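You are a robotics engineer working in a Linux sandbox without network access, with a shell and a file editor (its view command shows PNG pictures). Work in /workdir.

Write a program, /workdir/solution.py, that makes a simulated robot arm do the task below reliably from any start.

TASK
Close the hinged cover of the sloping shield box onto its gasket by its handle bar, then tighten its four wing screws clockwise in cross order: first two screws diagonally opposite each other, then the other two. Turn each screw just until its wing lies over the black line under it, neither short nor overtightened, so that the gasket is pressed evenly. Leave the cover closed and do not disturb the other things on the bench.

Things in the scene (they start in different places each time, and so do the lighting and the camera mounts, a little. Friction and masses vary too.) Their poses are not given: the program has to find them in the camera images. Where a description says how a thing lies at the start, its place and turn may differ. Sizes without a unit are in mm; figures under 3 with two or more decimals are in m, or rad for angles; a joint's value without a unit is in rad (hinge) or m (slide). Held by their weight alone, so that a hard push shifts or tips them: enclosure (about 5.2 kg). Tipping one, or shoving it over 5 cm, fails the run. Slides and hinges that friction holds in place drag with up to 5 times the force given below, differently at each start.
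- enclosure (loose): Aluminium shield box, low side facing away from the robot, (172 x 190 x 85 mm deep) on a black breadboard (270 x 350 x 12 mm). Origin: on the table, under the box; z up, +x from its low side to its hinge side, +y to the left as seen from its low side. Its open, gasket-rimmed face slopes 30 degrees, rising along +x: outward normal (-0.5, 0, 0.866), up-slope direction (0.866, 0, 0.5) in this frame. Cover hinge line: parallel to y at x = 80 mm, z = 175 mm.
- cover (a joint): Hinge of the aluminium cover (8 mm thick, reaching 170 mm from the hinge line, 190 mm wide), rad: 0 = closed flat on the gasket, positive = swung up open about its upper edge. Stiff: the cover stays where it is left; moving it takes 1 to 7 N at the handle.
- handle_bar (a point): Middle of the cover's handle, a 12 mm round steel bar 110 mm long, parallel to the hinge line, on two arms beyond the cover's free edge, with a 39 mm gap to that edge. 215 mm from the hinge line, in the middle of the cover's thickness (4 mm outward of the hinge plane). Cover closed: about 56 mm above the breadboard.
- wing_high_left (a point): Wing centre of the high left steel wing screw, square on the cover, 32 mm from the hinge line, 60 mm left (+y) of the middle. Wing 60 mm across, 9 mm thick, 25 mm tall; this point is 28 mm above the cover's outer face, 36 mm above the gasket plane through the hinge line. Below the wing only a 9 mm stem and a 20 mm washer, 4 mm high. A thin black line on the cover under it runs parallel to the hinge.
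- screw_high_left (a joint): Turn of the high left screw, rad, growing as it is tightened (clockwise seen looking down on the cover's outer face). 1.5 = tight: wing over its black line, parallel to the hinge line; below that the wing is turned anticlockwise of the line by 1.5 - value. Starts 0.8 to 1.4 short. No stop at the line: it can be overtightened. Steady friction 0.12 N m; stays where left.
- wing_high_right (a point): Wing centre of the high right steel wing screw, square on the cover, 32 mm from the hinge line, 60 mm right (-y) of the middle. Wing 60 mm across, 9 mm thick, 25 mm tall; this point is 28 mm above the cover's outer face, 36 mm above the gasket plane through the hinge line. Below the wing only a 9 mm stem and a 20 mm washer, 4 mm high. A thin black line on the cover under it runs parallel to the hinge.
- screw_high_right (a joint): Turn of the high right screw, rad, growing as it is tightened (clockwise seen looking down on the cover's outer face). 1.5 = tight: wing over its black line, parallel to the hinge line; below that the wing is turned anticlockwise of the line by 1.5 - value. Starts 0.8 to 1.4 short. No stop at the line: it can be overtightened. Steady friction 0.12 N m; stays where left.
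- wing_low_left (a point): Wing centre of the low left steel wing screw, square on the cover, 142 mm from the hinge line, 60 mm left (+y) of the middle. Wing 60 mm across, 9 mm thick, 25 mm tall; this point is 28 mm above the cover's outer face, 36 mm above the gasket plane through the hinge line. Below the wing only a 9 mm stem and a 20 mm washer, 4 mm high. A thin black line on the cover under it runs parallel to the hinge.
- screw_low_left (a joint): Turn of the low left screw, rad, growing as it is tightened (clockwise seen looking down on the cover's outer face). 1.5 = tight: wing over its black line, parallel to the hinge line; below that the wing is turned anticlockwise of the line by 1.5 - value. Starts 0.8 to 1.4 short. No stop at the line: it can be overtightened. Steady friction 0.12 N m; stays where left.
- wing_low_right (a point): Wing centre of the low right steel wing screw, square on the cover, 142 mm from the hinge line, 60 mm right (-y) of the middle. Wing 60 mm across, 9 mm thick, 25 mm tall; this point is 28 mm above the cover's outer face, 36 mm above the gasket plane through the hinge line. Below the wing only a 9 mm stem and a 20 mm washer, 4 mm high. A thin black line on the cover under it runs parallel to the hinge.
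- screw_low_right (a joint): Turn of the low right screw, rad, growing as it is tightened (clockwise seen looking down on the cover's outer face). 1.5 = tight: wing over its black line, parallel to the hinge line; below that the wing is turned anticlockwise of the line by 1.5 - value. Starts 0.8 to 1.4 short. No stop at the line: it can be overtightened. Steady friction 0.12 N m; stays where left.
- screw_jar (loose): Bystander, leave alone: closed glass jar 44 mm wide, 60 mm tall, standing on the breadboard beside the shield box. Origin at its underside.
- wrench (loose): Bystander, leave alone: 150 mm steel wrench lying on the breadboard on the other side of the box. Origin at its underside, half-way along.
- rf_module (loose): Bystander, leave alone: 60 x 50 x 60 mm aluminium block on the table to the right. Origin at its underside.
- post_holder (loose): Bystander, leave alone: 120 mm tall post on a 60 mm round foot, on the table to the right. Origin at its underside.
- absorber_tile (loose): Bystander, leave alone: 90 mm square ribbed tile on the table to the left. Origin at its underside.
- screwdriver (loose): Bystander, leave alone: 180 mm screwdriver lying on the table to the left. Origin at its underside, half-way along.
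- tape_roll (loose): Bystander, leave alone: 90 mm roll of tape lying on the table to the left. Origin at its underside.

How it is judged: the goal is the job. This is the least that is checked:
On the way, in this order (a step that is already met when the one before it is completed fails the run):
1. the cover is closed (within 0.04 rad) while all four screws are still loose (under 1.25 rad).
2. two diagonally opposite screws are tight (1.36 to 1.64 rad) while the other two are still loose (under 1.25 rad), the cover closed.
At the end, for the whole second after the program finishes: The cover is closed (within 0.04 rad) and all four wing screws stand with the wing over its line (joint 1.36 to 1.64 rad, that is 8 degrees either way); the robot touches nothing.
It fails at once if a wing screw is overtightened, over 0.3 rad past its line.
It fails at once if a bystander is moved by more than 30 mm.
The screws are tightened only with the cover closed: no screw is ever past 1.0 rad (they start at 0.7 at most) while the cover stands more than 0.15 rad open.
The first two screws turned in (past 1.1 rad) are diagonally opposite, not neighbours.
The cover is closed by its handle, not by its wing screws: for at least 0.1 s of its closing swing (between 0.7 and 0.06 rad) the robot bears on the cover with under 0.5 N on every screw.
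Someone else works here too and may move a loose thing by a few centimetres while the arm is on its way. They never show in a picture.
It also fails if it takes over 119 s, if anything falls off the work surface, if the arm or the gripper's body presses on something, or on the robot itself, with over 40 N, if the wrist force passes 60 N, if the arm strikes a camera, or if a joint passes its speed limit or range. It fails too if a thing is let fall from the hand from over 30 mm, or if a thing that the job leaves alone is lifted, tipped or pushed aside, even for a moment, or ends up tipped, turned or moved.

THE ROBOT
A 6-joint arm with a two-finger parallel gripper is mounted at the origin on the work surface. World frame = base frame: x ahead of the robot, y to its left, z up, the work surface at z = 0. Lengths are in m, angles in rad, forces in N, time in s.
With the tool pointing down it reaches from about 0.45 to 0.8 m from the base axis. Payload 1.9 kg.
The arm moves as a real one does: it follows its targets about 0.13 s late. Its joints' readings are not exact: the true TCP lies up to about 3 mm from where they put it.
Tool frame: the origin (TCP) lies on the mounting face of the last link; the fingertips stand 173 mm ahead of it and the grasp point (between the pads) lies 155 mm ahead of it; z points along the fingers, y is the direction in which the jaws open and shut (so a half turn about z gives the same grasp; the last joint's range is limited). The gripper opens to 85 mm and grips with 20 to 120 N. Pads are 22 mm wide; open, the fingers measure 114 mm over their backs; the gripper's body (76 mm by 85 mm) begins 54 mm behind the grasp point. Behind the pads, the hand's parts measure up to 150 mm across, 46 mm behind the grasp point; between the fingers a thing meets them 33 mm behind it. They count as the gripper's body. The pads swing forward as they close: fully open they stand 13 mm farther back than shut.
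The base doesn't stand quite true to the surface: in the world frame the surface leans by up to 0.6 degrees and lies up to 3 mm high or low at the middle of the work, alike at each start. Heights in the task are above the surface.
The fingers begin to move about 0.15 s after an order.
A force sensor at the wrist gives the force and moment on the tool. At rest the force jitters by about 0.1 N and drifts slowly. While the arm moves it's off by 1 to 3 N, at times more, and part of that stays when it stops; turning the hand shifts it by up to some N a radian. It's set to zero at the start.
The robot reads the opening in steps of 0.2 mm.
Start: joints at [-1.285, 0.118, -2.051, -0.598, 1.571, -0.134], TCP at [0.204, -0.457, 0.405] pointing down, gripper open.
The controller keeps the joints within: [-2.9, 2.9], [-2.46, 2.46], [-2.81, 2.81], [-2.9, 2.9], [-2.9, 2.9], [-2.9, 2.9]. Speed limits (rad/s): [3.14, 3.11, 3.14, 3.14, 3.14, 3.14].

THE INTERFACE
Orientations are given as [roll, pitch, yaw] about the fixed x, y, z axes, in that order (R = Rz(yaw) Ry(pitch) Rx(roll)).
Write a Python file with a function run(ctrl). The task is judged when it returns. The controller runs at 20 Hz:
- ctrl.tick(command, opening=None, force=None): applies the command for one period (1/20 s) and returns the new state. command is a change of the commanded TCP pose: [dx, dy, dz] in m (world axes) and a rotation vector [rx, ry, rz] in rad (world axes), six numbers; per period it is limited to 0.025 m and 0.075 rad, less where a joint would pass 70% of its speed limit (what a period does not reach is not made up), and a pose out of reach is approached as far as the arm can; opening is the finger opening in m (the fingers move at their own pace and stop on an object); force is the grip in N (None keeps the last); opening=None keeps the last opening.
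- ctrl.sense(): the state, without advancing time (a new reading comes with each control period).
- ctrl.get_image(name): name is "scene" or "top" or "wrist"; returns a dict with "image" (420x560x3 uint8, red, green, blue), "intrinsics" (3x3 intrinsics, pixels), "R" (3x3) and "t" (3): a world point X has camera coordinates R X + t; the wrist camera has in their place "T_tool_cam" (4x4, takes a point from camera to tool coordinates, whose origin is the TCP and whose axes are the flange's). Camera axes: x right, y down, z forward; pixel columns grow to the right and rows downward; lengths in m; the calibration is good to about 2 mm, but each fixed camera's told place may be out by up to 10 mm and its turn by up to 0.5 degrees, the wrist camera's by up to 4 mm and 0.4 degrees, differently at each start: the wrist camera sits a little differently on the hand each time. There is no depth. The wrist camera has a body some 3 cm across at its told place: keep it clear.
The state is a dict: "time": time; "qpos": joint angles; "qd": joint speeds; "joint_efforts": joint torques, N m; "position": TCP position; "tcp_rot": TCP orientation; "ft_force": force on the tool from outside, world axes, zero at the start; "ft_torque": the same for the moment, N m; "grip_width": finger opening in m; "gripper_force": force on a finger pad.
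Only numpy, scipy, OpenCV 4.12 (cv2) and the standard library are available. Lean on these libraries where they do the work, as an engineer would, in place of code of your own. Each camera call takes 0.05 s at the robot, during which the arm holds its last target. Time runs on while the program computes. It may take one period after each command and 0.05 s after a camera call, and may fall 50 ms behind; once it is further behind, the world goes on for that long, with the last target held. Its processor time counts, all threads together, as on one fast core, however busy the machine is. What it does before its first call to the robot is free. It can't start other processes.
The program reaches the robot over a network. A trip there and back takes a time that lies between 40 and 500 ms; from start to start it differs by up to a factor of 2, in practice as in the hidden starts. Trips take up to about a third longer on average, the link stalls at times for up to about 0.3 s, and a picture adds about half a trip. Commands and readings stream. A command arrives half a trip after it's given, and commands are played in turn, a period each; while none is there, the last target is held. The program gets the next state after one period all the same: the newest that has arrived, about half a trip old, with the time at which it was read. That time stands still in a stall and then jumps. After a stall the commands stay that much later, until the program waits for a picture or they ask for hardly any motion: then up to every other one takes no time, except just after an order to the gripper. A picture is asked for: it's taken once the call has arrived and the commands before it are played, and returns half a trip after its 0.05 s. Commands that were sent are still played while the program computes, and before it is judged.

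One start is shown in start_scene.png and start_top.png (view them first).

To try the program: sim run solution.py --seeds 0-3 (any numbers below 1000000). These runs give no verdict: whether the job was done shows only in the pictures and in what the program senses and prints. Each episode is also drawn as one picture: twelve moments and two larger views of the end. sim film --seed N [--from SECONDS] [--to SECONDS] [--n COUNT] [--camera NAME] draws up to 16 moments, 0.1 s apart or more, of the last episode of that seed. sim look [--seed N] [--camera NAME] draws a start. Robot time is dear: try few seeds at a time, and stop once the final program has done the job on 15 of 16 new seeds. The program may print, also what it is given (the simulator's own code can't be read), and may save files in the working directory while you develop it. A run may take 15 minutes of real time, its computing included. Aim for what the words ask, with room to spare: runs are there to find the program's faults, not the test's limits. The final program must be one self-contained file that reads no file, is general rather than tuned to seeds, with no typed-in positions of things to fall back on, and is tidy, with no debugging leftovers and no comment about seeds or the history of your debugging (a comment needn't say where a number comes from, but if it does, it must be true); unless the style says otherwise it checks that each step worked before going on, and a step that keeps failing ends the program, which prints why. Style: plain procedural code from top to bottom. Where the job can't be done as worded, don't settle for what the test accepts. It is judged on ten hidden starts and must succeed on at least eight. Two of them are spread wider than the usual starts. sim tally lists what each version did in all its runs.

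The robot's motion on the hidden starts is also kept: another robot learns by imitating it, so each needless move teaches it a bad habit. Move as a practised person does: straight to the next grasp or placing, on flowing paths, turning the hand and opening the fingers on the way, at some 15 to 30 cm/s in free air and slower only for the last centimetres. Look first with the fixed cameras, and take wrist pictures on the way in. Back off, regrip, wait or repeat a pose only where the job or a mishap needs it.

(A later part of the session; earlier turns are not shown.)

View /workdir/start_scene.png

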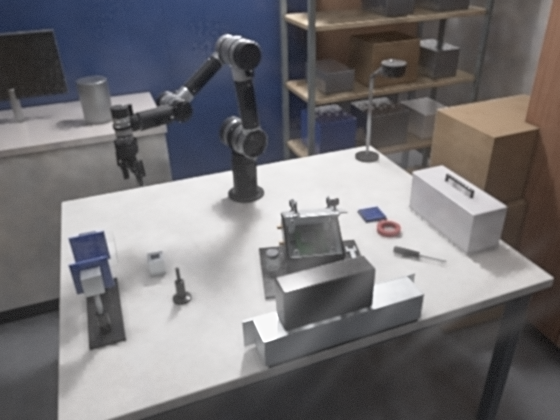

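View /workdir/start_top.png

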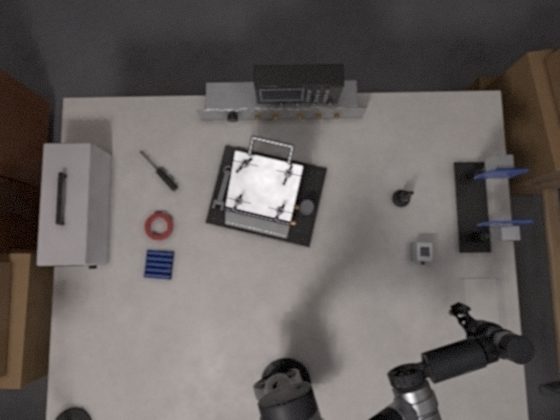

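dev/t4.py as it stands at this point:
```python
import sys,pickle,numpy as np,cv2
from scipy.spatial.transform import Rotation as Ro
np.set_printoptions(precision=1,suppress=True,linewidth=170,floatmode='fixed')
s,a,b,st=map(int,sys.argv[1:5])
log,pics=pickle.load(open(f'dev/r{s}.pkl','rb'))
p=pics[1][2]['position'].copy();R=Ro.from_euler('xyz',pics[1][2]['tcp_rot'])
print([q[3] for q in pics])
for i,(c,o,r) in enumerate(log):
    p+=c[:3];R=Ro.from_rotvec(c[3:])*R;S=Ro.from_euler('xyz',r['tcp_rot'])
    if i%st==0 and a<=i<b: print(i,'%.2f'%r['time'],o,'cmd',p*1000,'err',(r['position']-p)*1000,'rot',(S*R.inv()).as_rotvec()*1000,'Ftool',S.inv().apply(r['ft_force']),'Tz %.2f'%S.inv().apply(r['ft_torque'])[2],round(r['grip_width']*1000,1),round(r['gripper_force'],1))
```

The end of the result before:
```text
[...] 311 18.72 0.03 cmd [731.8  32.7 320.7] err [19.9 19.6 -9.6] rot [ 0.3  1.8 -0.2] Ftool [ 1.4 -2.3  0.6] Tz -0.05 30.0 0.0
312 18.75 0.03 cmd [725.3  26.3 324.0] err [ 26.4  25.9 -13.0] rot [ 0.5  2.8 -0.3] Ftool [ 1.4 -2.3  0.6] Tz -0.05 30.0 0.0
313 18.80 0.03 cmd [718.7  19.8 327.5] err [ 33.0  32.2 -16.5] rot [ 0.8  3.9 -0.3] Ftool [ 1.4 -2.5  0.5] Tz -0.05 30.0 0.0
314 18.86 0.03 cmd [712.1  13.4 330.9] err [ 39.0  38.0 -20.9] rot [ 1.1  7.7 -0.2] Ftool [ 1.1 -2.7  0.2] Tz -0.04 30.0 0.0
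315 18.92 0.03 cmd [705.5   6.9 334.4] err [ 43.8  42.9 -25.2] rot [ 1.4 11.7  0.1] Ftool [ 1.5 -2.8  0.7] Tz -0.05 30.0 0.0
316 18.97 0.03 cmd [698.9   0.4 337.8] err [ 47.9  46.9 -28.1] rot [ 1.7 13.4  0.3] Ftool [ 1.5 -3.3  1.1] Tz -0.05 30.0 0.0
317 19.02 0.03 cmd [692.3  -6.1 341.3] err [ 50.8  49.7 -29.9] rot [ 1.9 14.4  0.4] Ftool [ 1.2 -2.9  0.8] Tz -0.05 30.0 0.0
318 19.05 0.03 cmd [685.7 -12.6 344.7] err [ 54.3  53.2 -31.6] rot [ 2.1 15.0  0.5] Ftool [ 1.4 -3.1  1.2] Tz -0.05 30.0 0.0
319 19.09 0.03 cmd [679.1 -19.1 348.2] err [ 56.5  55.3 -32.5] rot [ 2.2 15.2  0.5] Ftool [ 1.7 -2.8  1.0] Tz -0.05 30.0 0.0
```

```bash
cd /workdir; cat > solution.py <<'E'
"""Close the shield box by its handle, then tighten its four wing screws in cross order.

The top camera finds the breadboard. An edge model of the whole enclosure is then fitted to a
wrist picture on the way in to every grasp, which gives the box, the cover and the wings.
"""
import cv2
import numpy as np
from scipy.spatial.transform import Rotation, Slerp

X, Y, Z = np.eye(3)

# The enclosure. Its state, "box", is [x, y, z, roll, pitch, yaw, cover angle] followed by the angle
# by which each wing is short of its line. Cover frame: origin on the hinge, x up the slope, z outward.
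BOARD_MIDDLE = np.array([-0.002, 0.0, 0.0])
BOARD_HALF = np.array([0.135, 0.1745])
BOARD_TOP = 0.012
HINGE = np.array([0.080, 0.0, 0.175])
SLOPE = np.pi / 6
BAR = np.array([-0.215, 0.0, 0.004])
WINGS = np.array([[-0.142, 0.06, 0.036], [-0.032, -0.06, 0.036], [-0.142, -0.06, 0.036], [-0.032, 0.06, 0.036]])
WING_NAMES = ["low left", "high right", "low right", "high left"]
WING_HALF = np.array([0.0045, 0.030, 0.0125])
BOARD, BODY, COVER, WING = 0, 1, 2, 3  # rigid parts, in the order of box_frames()
STEP, BRIGHTER, DARK_LINE = 0, 1, 2  # how a model edge looks in a picture

# The robot. A hand pose is the tool frame moved out to the grasp point.
GRASP_DEPTH = 0.155
SHOULDER_HEIGHT, SHOULDER_OFFSET, WRIST_LINK, FLANGE = 0.2636, 0.0668, 0.2138, 0.0502
RATE = 20

# The job.
BAR_OPENING, BAR_GRIP = 0.040, 30
WING_OPENING, WING_GRIP = 0.030, 70
LEAN_OPEN, LEAN_CLOSED = 0.35, -0.14  # hand against the cover's normal, positive away from the hinge
STANDOFF = 0.045
GOOD_FIT = 0.62
COVER_TOLERANCE, WING_TOLERANCE = 0.025, 0.07
BUMP_FORCE = 12.0
TRIES = 3


# ---------------------------------------------------------------- geometry

def frame(position=(0, 0, 0), rotvec=(0, 0, 0)):
    T = np.eye(4)
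    T[:3, :3] = cv2.Rodrigues(np.array(rotvec, float))[0]
    T[:3, 3] = position
    return T


def apply(T, points):
    return points @ T[:3, :3].T + T[:3, 3]


def turn_between(A, B):
    return Rotation.from_matrix(B[:3, :3] @ A[:3, :3].T).as_rotvec()


def box_frames(box):
    board = frame(box[:3], (box[3], box[4], 0)) @ frame(rotvec=Z * box[5])
    cover = board @ frame(HINGE, Y * (box[6] - SLOPE))
    wings = [cover @ frame(wing, Z * short) for wing, short in zip(WINGS, box[7:])]
    return np.array([board, board @ frame(HINGE, -Y * SLOPE), cover, *wings])


# ---------------------------------------------------------------- edge models
# A model is an array of rows [point, direction, outward side, look, part], in the part's own frame.

def edge(part, a, b, count, look=STEP, outward=(0, 0, 0)):
    a, b = np.array(a, float), np.array(b, float)
    rows = np.empty((count, 11))
    rows[:, :3] = a + (np.arange(count)[:, None] + 0.5) / count * (b - a)
    rows[:, 3:] = *((b - a) / np.linalg.norm(b - a)), *outward, look, part
    return rows


def arc(part, centre, radius, u, v, angles):
    c, s = np.cos(angles)[:, None], np.sin(angles)[:, None]
    return np.c_[centre + radius * (c * u + s * v), c * v - s * u, c * u + s * v, np.tile((STEP, part), (len(angles), 1))]


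def pad_model():
    """Outline of the two open fingertips, in the tool frame."""
    rows = []
    for s in (-1, 1):
        inner, outer, tip = s * 0.0429, s * 0.0508, 0.160
        rows += [edge(0, (0.011, inner + s * 0.001, tip), (0.011, outer - s * 0.001, tip), 14, BRIGHTER, Z),
                 edge(0, (-0.007, inner, tip), (0.009, inner, tip), 20, BRIGHTER, Z),
                 edge(0, (-0.0089, inner, tip - 0.025), (-0.0089, inner, tip - 0.005), 20, BRIGHTER, -s * Y),
                 edge(0, (0.011, outer, tip - 0.008), (0.011, outer, tip - 0.001), 8, BRIGHTER, s * Y)]
    return np.vstack(rows)


def cover_model():
    """Inner rim of the gasket, outline of the cover, black lines and the rings round the screws."""
    rows = [edge(BODY, (-0.160, -0.085, 0), (-0.160, 0.085, 0), 30, BRIGHTER, X),
            edge(COVER, (-0.1693, -0.093, 0.007), (-0.1693, 0.093, 0.007), 40),
            edge(COVER, (-0.0045, -0.093, 0.007), (-0.0045, 0.093, 0.007), 25, BRIGHTER, -X)]
    for s in (-1, 1):
        rows.append(edge(BODY, (-0.158, s * 0.086, 0), (-0.010, s * 0.086, 0), 25, BRIGHTER, -s * Y))
        rows.append(edge(COVER, (-0.168, s * 0.095, 0.007), (-0.006, s * 0.095, 0.007), 40))
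        for x, y, _ in WINGS:
            rows.append(edge(COVER, (x, y + s * 0.015, 0.008), (x, y + s * 0.034, 0.008), 12, DARK_LINE))
    for x, y, _ in WINGS:
        rows.append(arc(COVER, (x, y, 0.0085), 0.013, X, Y, np.arange(20) * np.pi / 10))
    return np.vstack(rows)


def wing_model():
    """Outline of both flat faces of a wing: two round lobes joined by a hub."""
    rows = []
    for x in (-0.0044, 0.0044):
        rows += [arc(WING, (x, s * 0.0175, -0.0007), 0.012, s * Y, Z, np.linspace(-1.4, 2.3, 13)) for s in (-1, 1)]
        rows.append(edge(WING, (x, -0.006, 0.0043), (x, 0.006, 0.0043), 5, STEP, Z))
        rows.append(edge(WING, (x, -0.018, -0.0128), (x, 0.018, -0.0128), 12, STEP, -Z))
    return np.vstack(rows)


PAD_ROWS, COVER_ROWS, WING_ROWS = pad_model(), cover_model(), wing_model()


def placed(rows, frames):
    """Points, directions and outward sides of model rows, in the world."""
    T = frames[rows[:, 10].astype(int)]
    vectors = rows[:, :9].reshape(-1, 3, 3) @ T[:, :3, :3].transpose(0, 2, 1)
    return vectors[:, 0] + T[:, :3, 3], vectors[:, 1], vectors[:, 2]


def behind_block(points, eye, T, low, high):
    inverse = np.linalg.inv(T)
    start = apply(inverse, points)
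    ray = apply(inverse, eye) - start + 1e-9
    a, b = (low - start) / ray, (high - start) / ray
    return np.maximum(np.minimum(a, b).max(1), 0) < np.maximum(a, b).min(1)


def wing_edges(part, eye):
    """The rows of a wing that face an eye, given in the wing's frame."""
    sight = eye - WING_ROWS[:, :3]
    rows = WING_ROWS[(sight[:, 0] * WING_ROWS[:, 0] > 0) | (np.sum(sight * WING_ROWS[:, 6:9], 1) > 0)]
    rows[:, 10] = part
    return rows


def box_edges(box, eye):
    """The rows of the enclosure that can be seen from an eye."""
    frames = box_frames(box)
    eyes = np.linalg.inv(frames)[:, :3] @ np.r_[eye, 1]
    rows = [COVER_ROWS] + [wing_edges(part, eyes[part]) for part in range(WING, len(frames))]
    handle = [(BAR - 0.048 * Y, BAR + 0.048 * Y, 30)]
    handle += [(BAR + (0.008, y, 0), BAR + (0.042, y, 0), 10) for y in (-0.055, 0.055)]
    for s in (-1, 1):
        for i, across, along in ((0, X, Y), (1, Y, X)):
            middle = BOARD_MIDDLE + s * across * BOARD_HALF[i] + Z * BOARD_TOP * (s * eyes[BOARD, i] < BOARD_HALF[i])
            half = along * BOARD_HALF[1 - i]
            rows.append(edge(BOARD, middle - half, middle + half, 45, BRIGHTER, s * across))
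        for a, b, count in handle:
            side = np.cross(b - a, eyes[COVER] - a)
            side *= s * 0.006 / np.linalg.norm(side)
            rows.append(edge(COVER, a + side, b + side, count))
    rows = np.vstack(rows)
    points = placed(rows, frames)[0]
    hidden = behind_block(points, eye, frames[COVER], (-0.169, -0.094, 0.001), (-0.005, 0.094, 0.0065))
    hidden |= behind_block(points, eye, frames[BODY], (-0.170, -0.094, -0.084), (0, 0.094, -0.001))
    for part in range(WING, len(frames)):
        hidden |= behind_block(points, eye, frames[part], -WING_HALF, WING_HALF) & (rows[:, 10] != part)
    return rows[~hidden]


# ---------------------------------------------------------------- vision

def make_view(picture, camera, opening=None):
    """A picture with its camera's pose. With an opening given, the fingers are masked out."""
    grey = cv2.cvtColor(picture["image"], cv2.COLOR_RGB2GRAY).astype(np.float32) + 20
    free = np.zeros(grey.shape, np.uint8)
    free[4:-4, 4:-4] = 1
    if opening is not None:
        free[312:] = 0
        for side in (-1, 1):
            columns = 306 + side * (opening * 1050 + np.array([-12, 34, 90, -12]))
            cv2.fillConvexPoly(free, np.c_[columns, [243, 243, 312, 312]].astype(np.int32), 0)
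    return {"grey": cv2.GaussianBlur(grey, (0, 0), 0.6), "free": free, "eye": camera[:3, 3],
            "projection": picture["intrinsics"] @ np.linalg.inv(camera)[:3]}


def project(view, points):
    p = apply(view["projection"], points)
    return p[..., :2] / np.maximum(p[..., 2:], 1e-3)


def sample(image, pixels):
    pixels = np.clip(pixels, -1e4, 1e4).astype(np.float32)
    return cv2.remap(image, pixels, None, cv2.INTER_LINEAR, borderMode=cv2.BORDER_REPLICATE)


def edge_strengths(view, rows, frames, reach):
    """For the rows in view: their pixels, normals, and the contrast up to `reach` pixels either side."""
    points, along, outward = placed(rows, frames)
    pixels = project(view, points)
    tangent = project(view, points + 1e-3 * along) - pixels
    tangent /= np.linalg.norm(tangent, axis=1, keepdims=True) + 1e-9
    normal = tangent[:, ::-1] * (1, -1)
    normal[np.sum(normal * (project(view, points + 1e-3 * outward) - pixels), 1) < 0] *= -1
    grid = pixels[:, None] + np.arange(-reach - 3, reach + 4)[:, None] * normal[:, None]
    profile = sum(sample(view["grey"], grid + k * tangent[:, None]) for k in (-1.5, 0, 1.5))
    profile /= profile.mean(1, keepdims=True)
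    slope = profile[:, 4:-2] - profile[:, 2:-4]
    valley = np.minimum(profile[:, 6:], profile[:, :-6]) - (profile[:, 2:-4] + 2 * profile[:, 3:-3] + profile[:, 4:-2]) / 4
    look = rows[:, 9:10]
    strength = np.maximum(np.where(look == STEP, abs(slope), np.where(look == BRIGHTER, slope, valley)), 0)
    seen = sample(view["free"], pixels[None])[0] > 0
    return rows[seen], pixels[seen], normal[seen], strength[seen]


def fit_edges(view, edges_of, frames_of, state, prior, sigma, reaches):
    """Pull a model onto the picture's edges. Returns its state and the share of its edges that are met."""
    for reach in reaches:
        rows, pixels, normal, strength = edge_strengths(view, edges_of(state), frames_of(state), reach + 1)
        left, middle, right = strength[:, :-2], strength[:, 1:-1], strength[:, 2:]
        offsets = np.arange(-reach, reach + 1)
        merit = ((middle >= left) & (middle > right)) * middle / (middle + 0.15) * np.exp(-(offsets / reach) ** 2)
        best = np.arange(len(rows)), merit.argmax(1)
        found = offsets[best[1]] + np.clip((right - left)[best] / (2 * (2 * middle - left - right)[best] + 1e-6), -0.5, 0.5)
        weight = (merit[best] > 0) * middle[best] ** 2 / (middle[best] ** 2 + 0.08 ** 2)
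        nudged = [project(view, placed(rows, frames_of(state + 1e-5 * e))[0]) for e in np.eye(len(state))]
        J = np.sum((nudged - pixels) * normal, 2).T / 1e-5
        step = np.zeros(len(state))
        for scale in np.geomspace(reach, max(reach / 5, 0.8), 5):
            w = 0.25 * weight / (1 + ((found - J @ step) / scale) ** 2) ** 2
            step = np.linalg.solve(J.T * w @ J + np.diag(sigma ** -2), J.T * w @ found + (prior - state) / sigma ** 2)
        state = state + step
    return state, np.sum((weight > 0.3) & (abs(found - J @ step) < 1.2)) / max(len(rows), 100)


def best_match(view, rows, frames, reach):
    """Of alternative placings of one part, each with its own frame: mean edge contrast and rows in view."""
    rows, _, _, strength = edge_strengths(view, rows, frames, reach)
    which, peak = rows[:, 10].astype(int), strength.max(1)
    count = np.bincount(which, minlength=len(frames))
    return np.bincount(which, peak / (peak + 0.15), len(frames)) / (count + 10), count


def calibrate_wrist_camera(picture):
    """The wrist camera's pose on the hand, corrected by where it sees the open fingertips."""
    view = make_view(picture, picture["T_tool_cam"])
    shift, share = fit_edges(view, lambda _: PAD_ROWS, lambda s: frame(s)[None], np.zeros(3), np.zeros(3),
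                             np.full(3, 0.004), (14, 10, 6, 3, 2, 2))
    return frame(-shift * (share > GOOD_FIT)) @ picture["T_tool_cam"]


def board_candidates(view, centre, radius, yaws, count):
    """Best places [x, y, yaw] for a dark rectangle of the breadboard's size, best first."""
    cell = 0.003
    axis = np.arange(-radius - 0.23, radius + 0.23, cell)
    x, y = np.meshgrid(axis, axis)
    pixels = project(view, np.dstack([centre[0] + x, centre[1] + y, np.full_like(x, BOARD_TOP)]))
    dy, dx = np.gradient(cv2.GaussianBlur(np.log(sample(view["grey"], pixels)), (0, 0), 1.2))
    gain = cv2.erode(sample(view["free"], pixels), np.ones((3, 3))) / (np.hypot(dx, dy) + 0.08)
    # Summed over a rectangle, the divergence is the outward brightening along its outline.
    divergence = np.gradient(dx * gain, axis=1) + np.gradient(dy * gain, axis=0)
    size = tuple(int(2 * half / cell) // 2 * 2 + 1 for half in BOARD_HALF)
    middle, outside = (len(axis) - 1) / 2, np.hypot(x, y) > radius
    peaks = []
    for yaw in yaws:
        M = cv2.getRotationMatrix2D((middle, middle), np.degrees(yaw), 1)
        scores = cv2.boxFilter(cv2.warpAffine(divergence, M, x.shape), -1, size, normalize=False)
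        scores[outside] = 0
        for _ in range(count):
            _, score, _, spot = cv2.minMaxLoc(scores)
            cv2.circle(scores, spot, 4, 0, -1)
            peaks.append((score, *(centre[:2] + axis[0] + cell * cv2.invertAffineTransform(M) @ (*spot, 1)), yaw))
    places = []
    for _, *place in sorted(peaks, reverse=True):
        if len(places) < count and all(np.linalg.norm((other - place) * (1, 1, 0.15)) > 0.012 for other in places):
            places.append(np.array(place))
    return places


def find_box_from_above(picture):
    """First estimate of the box: anywhere within reach, its hinge side not facing away from the robot."""
    camera = np.linalg.inv(frame(picture["t"], Rotation.from_matrix(picture["R"]).as_rotvec()))
    view = make_view(picture, camera)
    x, y, yaw = board_candidates(view, np.array([0.58, 0.0]), 0.38, np.radians(np.arange(50, 230, 2)), 1)[0]
    return np.array([x, y, 0, 0, 0, yaw, 1.1, 1.1, 1.1, 1.1, 1.1])


def fit_box(view, box, reaches):
    sigma = np.array([0.02, 0.02, 0.004, 0.008, 0.008, 0.05, 0.05, 0.2, 0.2, 0.2, 0.2])[:len(box)]
    prior = np.r_[box[:2], 0, 0, 0, box[5:]]
    return fit_edges(view, lambda b: box_edges(b, view["eye"]), box_frames, box, prior, sigma, reaches)


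def read_wings(view, box):
    """Try every turn of each wing in view. Returns the refitted box, its fit, and which wings were seen."""
    box, seen = box.copy(), np.zeros(len(WINGS), bool)
    cover = box_frames(box)[COVER]
    for i, wing in enumerate(WINGS):
        shorts = np.r_[box[7 + i], np.arange(-0.5, 1.7, 0.05)]
        frames = np.array([cover @ frame(wing, Z * short) for short in shorts])
        eyes = np.linalg.inv(frames)[:, :3] @ np.r_[view["eye"], 1]
        scores, count = best_match(view, np.vstack([wing_edges(k, eye) for k, eye in enumerate(eyes)]), frames, 1)
        best = scores.argmax()
        seen[i] = count[best] >= 25 and scores[best] > 0.25
        if seen[i] and scores[best] > scores[0] + 0.03:
            box[7 + i] = shorts[best]
    fitted, share = fit_box(view, box, (3, 2, 2))
    fitted[7:] = np.where(seen, fitted[7:], box[7:])
    return fitted, share, seen


def search_box(view, box):
    """Find the box near where it is believed to be, with the cover at any angle."""
    angles = np.arange(0, 1.7, 0.025)
    best, best_share = box[:7], 0
    for x, y, yaw in board_candidates(view, box, 0.09, box[5] + np.radians(np.arange(-24, 25, 1.5)), 6):
        guess = np.array([x, y, 0, 0, 0, yaw, 0.6])
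        rows = box_edges(guess, view["eye"])
        rows = rows[rows[:, 10] == COVER][::2]
        frames = np.array([box_frames(np.r_[guess[:6], angle])[COVER] for angle in angles])
        rows = np.c_[np.tile(rows[:, :10], (len(angles), 1)), np.repeat(np.arange(len(angles)), len(rows))]
        scores = best_match(view, rows, frames, 2)[0]
        for _ in range(2):
            guess[6] = angles[scores.argmax()]
            scores[abs(angles - guess[6]) < 0.1] = 0
            fitted, share = fit_box(view, guess, (10, 7, 5, 3, 2))
            if share > best_share:
                best, best_share = fitted, share
            if best_share > GOOD_FIT + 0.08:
                return np.r_[best, box[7:]]
    return np.r_[best, box[7:]]


# ---------------------------------------------------------------- motion

def sensed_tool(state):
    return frame(state["position"], Rotation.from_euler("xyz", state["tcp_rot"]).as_rotvec())


def back(pose, distance):
    return pose @ frame(-Z * distance)


def stretch(pose):
    """Distance from the shoulder to the fourth joint; the arm is straight at 0.647 m."""
    wrist = back(pose, GRASP_DEPTH + FLANGE)[:3, 3]
    heading = np.arctan2(wrist[1], wrist[0]) - np.arcsin(SHOULDER_OFFSET / np.hypot(*wrist[:2]))
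    across = np.array([-np.sin(heading), np.cos(heading), 0])
    link = np.cross(pose[:3, 2], across)
    return np.linalg.norm(wrist - WRIST_LINK * link / np.linalg.norm(link) - SHOULDER_OFFSET * across - SHOULDER_HEIGHT * Z)


def within_reach(pose, limit=0.628):
    """Lean the hand toward the robot, about the grasp point, just as far as the arm's length requires."""
    pose = pose.copy()
    lean = frame(rotvec=0.003 * np.cross(pose[:3, 3], Z) / np.hypot(*pose[:2, 3]))[:3, :3]
    for _ in range(200):
        if stretch(pose) <= limit:
            break
        pose[:3, :3] = lean @ pose[:3, :3]
    return pose


def facing(T, side):
    """Hand pointing down a frame's z axis, its pads along y, its camera on the given side (+1 is +y)."""
    return T @ np.array([[0, side, 0, 0], [side, 0, 0, 0], [0, 0, -1, 0], [0, 0, 0, 1.0]])


def bar_pose(box, angle, lean, side):
    cover = box_frames(np.r_[box[:6], angle])[COVER]
    return within_reach(back(facing(cover @ frame(BAR, -Y * lean), side), 0.003), 0.640)


def wing_pose(box, i, short, side):
    cover = box_frames(box)[COVER]
    return within_reach(back(facing(cover @ frame(WINGS[i], Z * short), side), 0.003), 0.640)


def curve(A, B, leave=np.zeros(3), arrive=np.zeros(3)):
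    """Poses along a Bezier curve from A to B, the hand turning on the way."""
    a, b, turn = A[:3, 3], B[:3, 3], turn_between(A, B)
    path = []
    for u in np.linspace(0, 1, 41):
        pose = frame(rotvec=u * u * (3 - 2 * u) * turn) @ A
        pose[:3, 3] = (1 - u) ** 3 * a + 3 * u * (1 - u) * ((1 - u) * (a + leave) + u * (b + arrive)) + u ** 3 * b
        path.append(pose)
    return path


def lift_and_go(A, B, lift):
    """Draw the fingers straight out by `lift`, then swing over to B without stopping."""
    out = frame(-lift * A[:3, 2]) @ within_reach(A, 0.645 - lift * 0.7)
    return curve(A, out) + curve(out, B, leave=-0.03 * A[:3, 2])


def timed(path, speed, spin=1.2, ease=0.45):
    """One pose per control period along a path, easing in and out."""
    path = np.array(path)
    turns = Rotation.from_matrix(path[:, :3, :3])
    travel = np.linalg.norm(np.diff(path[:, :3, 3], axis=0), axis=1)
    clock = np.r_[0, np.cumsum(np.maximum(travel / speed, (turns[1:] * turns[:-1].inv()).magnitude() / spin) + 1e-6)]
    pace = np.convolve(np.ones(int(np.ceil(clock[-1] * RATE))), np.hanning(round(ease * RATE) + 2)[1:-1])
    times = np.minimum(np.cumsum(pace) / pace.sum(), 1) * clock[-1]
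    poses = np.tile(np.eye(4), (len(times), 1, 1))
    poses[:, :3, :3] = Slerp(clock, turns)(times).as_matrix()
    poses[:, :3, 3] = np.transpose([np.interp(times, clock, path[:, i, 3]) for i in range(3)])
    return poses


def command(ctrl, hand, pose):
    old, new = back(hand["pose"], GRASP_DEPTH), back(pose, GRASP_DEPTH)
    hand["pose"] = pose
    return ctrl.tick(np.r_[new[:3, 3] - old[:3, 3], turn_between(old, new)], opening=hand["opening"], force=hand["grip"])


def move(ctrl, hand, path, speed, force_limit=np.inf):
    """Follow a path. Stops and returns False if the wrist force changes by more than the limit."""
    rest = ctrl.sense()["ft_force"]
    for pose in timed(path, speed):
        if np.linalg.norm(command(ctrl, hand, pose)["ft_force"] - rest) > force_limit:
            return False
    return True


def grip(ctrl, hand, force, thickness):
    """Close the fingers. True if they hold something of this thickness without pushing it aside."""
    hand.update(opening=0.0, grip=force)
    rest = ctrl.sense()["ft_force"]
    for _ in range(3 * RATE):
        state = command(ctrl, hand, hand["pose"])
        if state["grip_width"] < thickness + 0.002 and state["gripper_force"] > 0.6 * force:
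            return state["grip_width"] > thickness - 0.004 and np.linalg.norm(state["ft_force"] - rest) < 2 * BUMP_FORCE
    return False


def release(ctrl, hand, opening):
    hand["opening"] = opening
    for _ in range(2 * RATE):
        if command(ctrl, hand, hand["pose"])["grip_width"] > 0.016:
            break


def look(ctrl, hand, box, search=False):
    """Take a wrist picture and fit the box to it. Returns the box, or None, and which wings were seen."""
    for _ in range(4):
        command(ctrl, hand, hand["pose"])
    picture = ctrl.get_image("wrist")
    state = ctrl.sense()
    tool = sensed_tool(state)
    actual = back(tool, -GRASP_DEPTH)
    if np.linalg.norm(actual[:3, 3] - hand["pose"][:3, 3]) > 0.006:  # the arm fell short of a command
        hand["pose"] = actual
    view = make_view(picture, tool @ hand["camera"], state["grip_width"])
    share = 0
    if not search:
        fitted, share, seen = read_wings(view, fit_box(view, box, (12, 8, 5, 3))[0])
    if share < GOOD_FIT:
        fitted, share, seen = read_wings(view, search_box(view, box))
    print("  look", round(state["time"], 2), fitted.round(4), round(share, 2), seen * 1, ((actual - hand["pose"])[:3, 3] * 1000).round(1))  # DEV
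    return (fitted if share >= GOOD_FIT else None), seen


# ---------------------------------------------------------------- the job

def lookout_pose(box, side):
    """Above the whole swing of the handle, with the cover and the breadboard in view."""
    return within_reach(back(bar_pose(box, 1.1, LEAN_OPEN, side), 0.13))


def swing_shut(ctrl, hand, box, side):
    """With the bar in hand, swing the cover down, then creep on until the gasket pushes back."""
    normal = box_frames(box)[BODY][:3, 2]
    start = box[6]
    path = [bar_pose(box, angle, np.interp(angle, (0, 1), (LEAN_CLOSED, LEAN_OPEN)), side)
            for angle in np.linspace(start, 0.012, 50)]
    rest = ctrl.sense()["ft_force"]
    pushes = []
    for pose in timed(path, 0.13, ease=0.7):
        state = command(ctrl, hand, pose)
        pushes.append(state["ft_force"] @ normal)
        if np.linalg.norm(state["ft_force"] - rest) > 35:
            return False
    drag = np.median(pushes[-8:])
    pressed, last_time = 0.0, state["time"]
    while pressed < 0.012 and state["ft_force"] @ normal < drag + 5:
        step = 0.0002 * (state["time"] > last_time)  # hold still while the readings stall
        pressed, last_time = pressed + step, state["time"]
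        state = command(ctrl, hand, frame(-step * normal) @ hand["pose"])
    print("  seat", round(pressed * 1000, 1), round(drag - rest @ normal, 1))  # DEV
    return pressed < 0.012


def close_cover(ctrl, hand, box, side):
    """From the lookout, take the handle and shut the cover. Returns the box and what went wrong, if anything."""
    hand["opening"] = BAR_OPENING
    for first in (True, False):
        found, _ = look(ctrl, hand, box, search=first)
        if found is None:
            return box, "the enclosure cannot be made out in the wrist picture"
        box = found
        target = bar_pose(box, box[6], np.interp(box[6], (0, 1), (LEAN_CLOSED, LEAN_OPEN)), side)
        goal = within_reach(back(target, STANDOFF)) if first else target
        path = curve(hand["pose"], goal, arrive=-0.015 * target[:3, 2])
        if not move(ctrl, hand, path, 0.2 if first else 0.1, BUMP_FORCE):
            return box, "the hand met something on its way to the handle"
    trouble = None
    if not grip(ctrl, hand, BAR_GRIP, 0.012):
        trouble = "the fingers did not get the handle bar"
    elif not swing_shut(ctrl, hand, box, side):
        trouble = "the cover did not come to rest on its gasket"
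    else:
        box = np.r_[box[:6], 0, box[7:]]
    release(ctrl, hand, WING_OPENING)
    return box, trouble


def go_over_wing(ctrl, hand, box, i, side, lift):
    """Move over a wing, turned to match it, and look."""
    hand["opening"] = WING_OPENING
    goal = within_reach(back(wing_pose(box, i, box[7 + i], side), STANDOFF))
    move(ctrl, hand, lift_and_go(hand["pose"], goal, lift), 0.22)
    return look(ctrl, hand, box)


def turn_wing(ctrl, hand, box, i, side):
    """From over a wing, take it and turn it onto its line. Returns what went wrong, if anything."""
    path = [wing_pose(box, i, short, side) for short in np.linspace(box[7 + i], 0, 25)]
    if not move(ctrl, hand, curve(hand["pose"], path[0], arrive=-0.025 * path[0][:3, 2]), 0.1, BUMP_FORCE):
        return "the hand met something on its way to the wing"
    trouble = None
    if not grip(ctrl, hand, WING_GRIP, 0.009):
        trouble = "the fingers did not get the wing"
    elif not move(ctrl, hand, path, 0.1, 35):
        trouble = "the wing jammed"
    else:
        for _ in range(2 * RATE):
            state = command(ctrl, hand, hand["pose"])
            behind = np.linalg.norm(turn_between(sensed_tool(state), hand["pose"]))
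            if behind < 0.04:
                break
        if behind >= 0.04 or not 0.005 < state["grip_width"] < 0.011:
            trouble = "the wing did not follow the hand to its line"
    release(ctrl, hand, WING_OPENING)
    return trouble


def tighten(ctrl, hand, box, i, side, view=None):
    """Bring one wing onto its line, trying again after a mishap. Returns the box and what went wrong."""
    for _ in range(TRIES):
        found, seen = view or go_over_wing(ctrl, hand, box, i, side, 0.025)
        view = None
        if found is None:
            move(ctrl, hand, lift_and_go(hand["pose"], overview_pose(box, side), 0.005), 0.22)
            found, _ = look(ctrl, hand, box, search=True)
            box, trouble = box if found is None else found, "the enclosure cannot be made out in the wrist picture"
            continue
        box = found
        if box[6] > 2 * COVER_TOLERANCE:
            return box, "the cover stands open"
        if not seen[i]:
            trouble = "the wing cannot be made out in the wrist picture"
        elif abs(box[7 + i]) < WING_TOLERANCE / 2:
            return box, None
        else:
            trouble = turn_wing(ctrl, hand, box, i, side)
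            if trouble is None:
                box[7 + i] = 0
                return box, None
    return box, trouble


def overview_pose(box, side):
    """Clear of the closed cover, with all four wings in view."""
    cover = box_frames(box)[COVER]
    return within_reach(facing(cover @ frame((-0.07, -0.06 * side, 0.175)), side))


def run(ctrl):
    # Look from the start: the breadboard from above, and the fingertips to calibrate the wrist camera.
    box = find_box_from_above(ctrl.get_image("top"))
    camera = calibrate_wrist_camera(ctrl.get_image("wrist"))
    hand = {"pose": back(sensed_tool(ctrl.sense()), -GRASP_DEPTH), "opening": BAR_OPENING, "grip": BAR_GRIP, "camera": camera}
    np.set_printoptions(suppress=True, linewidth=170); print("  top", box[[0, 1, 5]].round(3))  # DEV

    # Of the two equal grasps, use the one that keeps the last joint farther from its limits.
    side = 1 if np.arctan2(box[1], box[0]) - (box[5] - np.pi) < 0.7 else -1
    order = [2, 3, 0, 1] if side == 1 else [0, 1, 2, 3]

    # Close the cover, and check it from over the first wing.
    goal = lookout_pose(box, side)
    span = goal[:3, 3] - hand["pose"][:3, 3]
    move(ctrl, hand, curve(hand["pose"], goal, span / 4 + 0.06 * Z, -span / 4 + 0.04 * Z), 0.3)
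    for attempt in range(TRIES):
        if attempt:
            print(f"Trying the cover again: {trouble}.")
            move(ctrl, hand, lift_and_go(hand["pose"], lookout_pose(box, side), 0.035), 0.22)
        box, trouble = close_cover(ctrl, hand, box, side)
        if trouble is None:
            view = go_over_wing(ctrl, hand, box, order[0], side, 0.04)
            if view[0] is None or view[0][6] < COVER_TOLERANCE:
                break
            box, trouble = view[0], "the cover still stands open"
    if trouble:
        return give_up(ctrl, hand, f"closing the cover: {trouble}")

    # Tighten the screws, one diagonal after the other.
    for i in order:
        box, trouble = tighten(ctrl, hand, box, i, side, view if i == order[0] else None)
        if trouble:
            return give_up(ctrl, hand, f"the {WING_NAMES[i]} screw: {trouble}")

    # Withdraw, check the work, and touch up any wing that is off its line.
    for attempt in range(TRIES):
        move(ctrl, hand, lift_and_go(hand["pose"], overview_pose(box, side), 0.025), 0.22)
        found, seen = look(ctrl, hand, box)
        if found is None or not seen.all():
            print("Stopped at the last check: not every wing can be made out in the wrist picture.")
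            return
        box = found
        off = [i for i in order if abs(box[7 + i]) > WING_TOLERANCE]
        if not off:
            print(f"Done: cover at {box[6]:.3f} rad, wings {np.round(box[7:], 3)} rad short of their lines.")
            return
        for i in off if attempt < TRIES - 1 else []:
            box, trouble = tighten(ctrl, hand, box, i, side)
            if trouble:
                return give_up(ctrl, hand, f"the {WING_NAMES[i]} screw: {trouble}")
    print(f"Stopped: the {WING_NAMES[off[0]]} wing keeps ending up off its line.")


def give_up(ctrl, hand, reason):
    print(f"Stopped at {reason}.")
    move(ctrl, hand, curve(hand["pose"], within_reach(back(hand["pose"], STANDOFF))), 0.1)
E
cat > dev/off.py <<'E'
import sys,pickle,time;sys.path.insert(0,'.')
from solution import *
np.set_printoptions(precision=4,suppress=True,linewidth=190)
rng=np.random.default_rng(0)
for s in map(int,sys.argv[1:]):
    log,pics=pickle.load(open(f'dev/r{s}.pkl','rb'));cam=calibrate_wrist_camera(pics[1][1]);box=find_box_from_above(pics[0][1]);print(s,box[[0,1,5]])
    for k,(n,im,st,i) in enumerate(pics[2:]):
        v=make_view(im,sensed_tool(st)@cam,st['grip_width']);t=time.process_time()
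        b,q,seen=read_wings(v,search_box(v,box));t1=time.process_time()-t
        if q>GOOD_FIT: box=b
        t=time.process_time();b2,q2,seen=read_wings(v,fit_box(v,box,(12,8,5,3))[0]);print(k,b,'%.2f %.2f'%(q,q2),seen*1,'%.2f %.2f'%(t1,time.process_time()-t))
E
OMP_NUM_THREADS=1 python3 dev/off.py 0 1
```

```text
0 [0.5363 0.057  2.1642]
0 [ 0.5336  0.0618  0.0053 -0.0077  0.0012  2.1559  1.2507  0.9973  1.0614  1.0944  0.8573] 0.86 0.86 [1 1 1 1] 0.10 0.07
1 [ 0.5343  0.0607  0.0063 -0.007  -0.0006  2.1563  1.2541  0.9973  1.055   1.0918  0.8777] 0.91 0.91 [0 1 1 1] 0.09 0.06
2 [ 0.5306  0.0597  0.0049 -0.0119  0.0039  2.1583  0.0137  0.964   1.055   1.0733  0.8506] 0.88 0.88 [1 0 1 1] 0.38 0.06
3 [ 0.5295  0.0615 -0.0047  0.      0.0001  2.1558  0.5234  0.964   1.0818  1.0733  0.8443] 0.64 0.64 [0 1 0 1] 0.21 0.05
4 [ 0.5291  0.0608  0.0056 -0.0094  0.0095  2.1563  0.0142  0.98    1.0365  1.0733  0.8419] 0.87 0.87 [1 1 1 1] 0.43 0.06
5 [ 0.5304  0.0576 -0.0044 -0.0014 -0.0005  2.1547  0.6726  0.98    1.0589  1.0733  0.8695] 0.48 0.77 [0 1 1 1] 0.34 0.06
6 [ 0.4852  0.1312  0.0039 -0.0004  0.0015  2.1497  0.6977  0.98    1.0365  0.3615  0.8419] 0.23 0.89 [1 1 1 1] 0.42 0.06
1 [0.6082 0.03   3.0718]
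0 [ 0.6122  0.0173  0.0035  0.001  -0.0104  3.0497  1.0279  1.1554  0.9123  1.1     1.1551] 0.80 0.80 [1 1 0 1] 0.17 0.07
1 [ 0.6024  0.0155  0.0034  0.003  -0.0113  3.0488  0.8458  1.156   0.9123  1.1     1.1551] 0.83 0.83 [1 0 0 0] 0.24 0.06
2 [ 0.5812  0.0118  0.0019 -0.0024  0.0055  3.0205  0.0089  1.1595  0.9123  1.1     1.1551] 0.83 0.83 [1 0 0 0] 0.35 0.07
3 [ 0.5797  0.0121  0.002  -0.0022  0.0043  3.0184  0.001   1.1595  0.9056  1.0706  1.1476] 0.84 0.84 [0 1 1 1] 0.11 0.07
4 [ 0.5812  0.0102  0.002  -0.003  -0.0046  3.0115  0.0273  0.9482  0.9056  1.117   1.1445] 0.65 0.83 [1 0 1 1] 0.43 0.06
5 [ 0.5825  0.0106  0.0026 -0.0029 -0.0018  3.0207 -0.0062  1.1518  0.9056  1.0727  1.1441] 0.87 0.87 [1 0 1 1] 0.29 0.07
6 [ 0.583   0.0081  0.0027 -0.0005 -0.003   3.017   1.3386  1.1518  0.9056  1.0727  1.1441] 0.66 0.66 [0 0 0 0] 0.45 0.06
```

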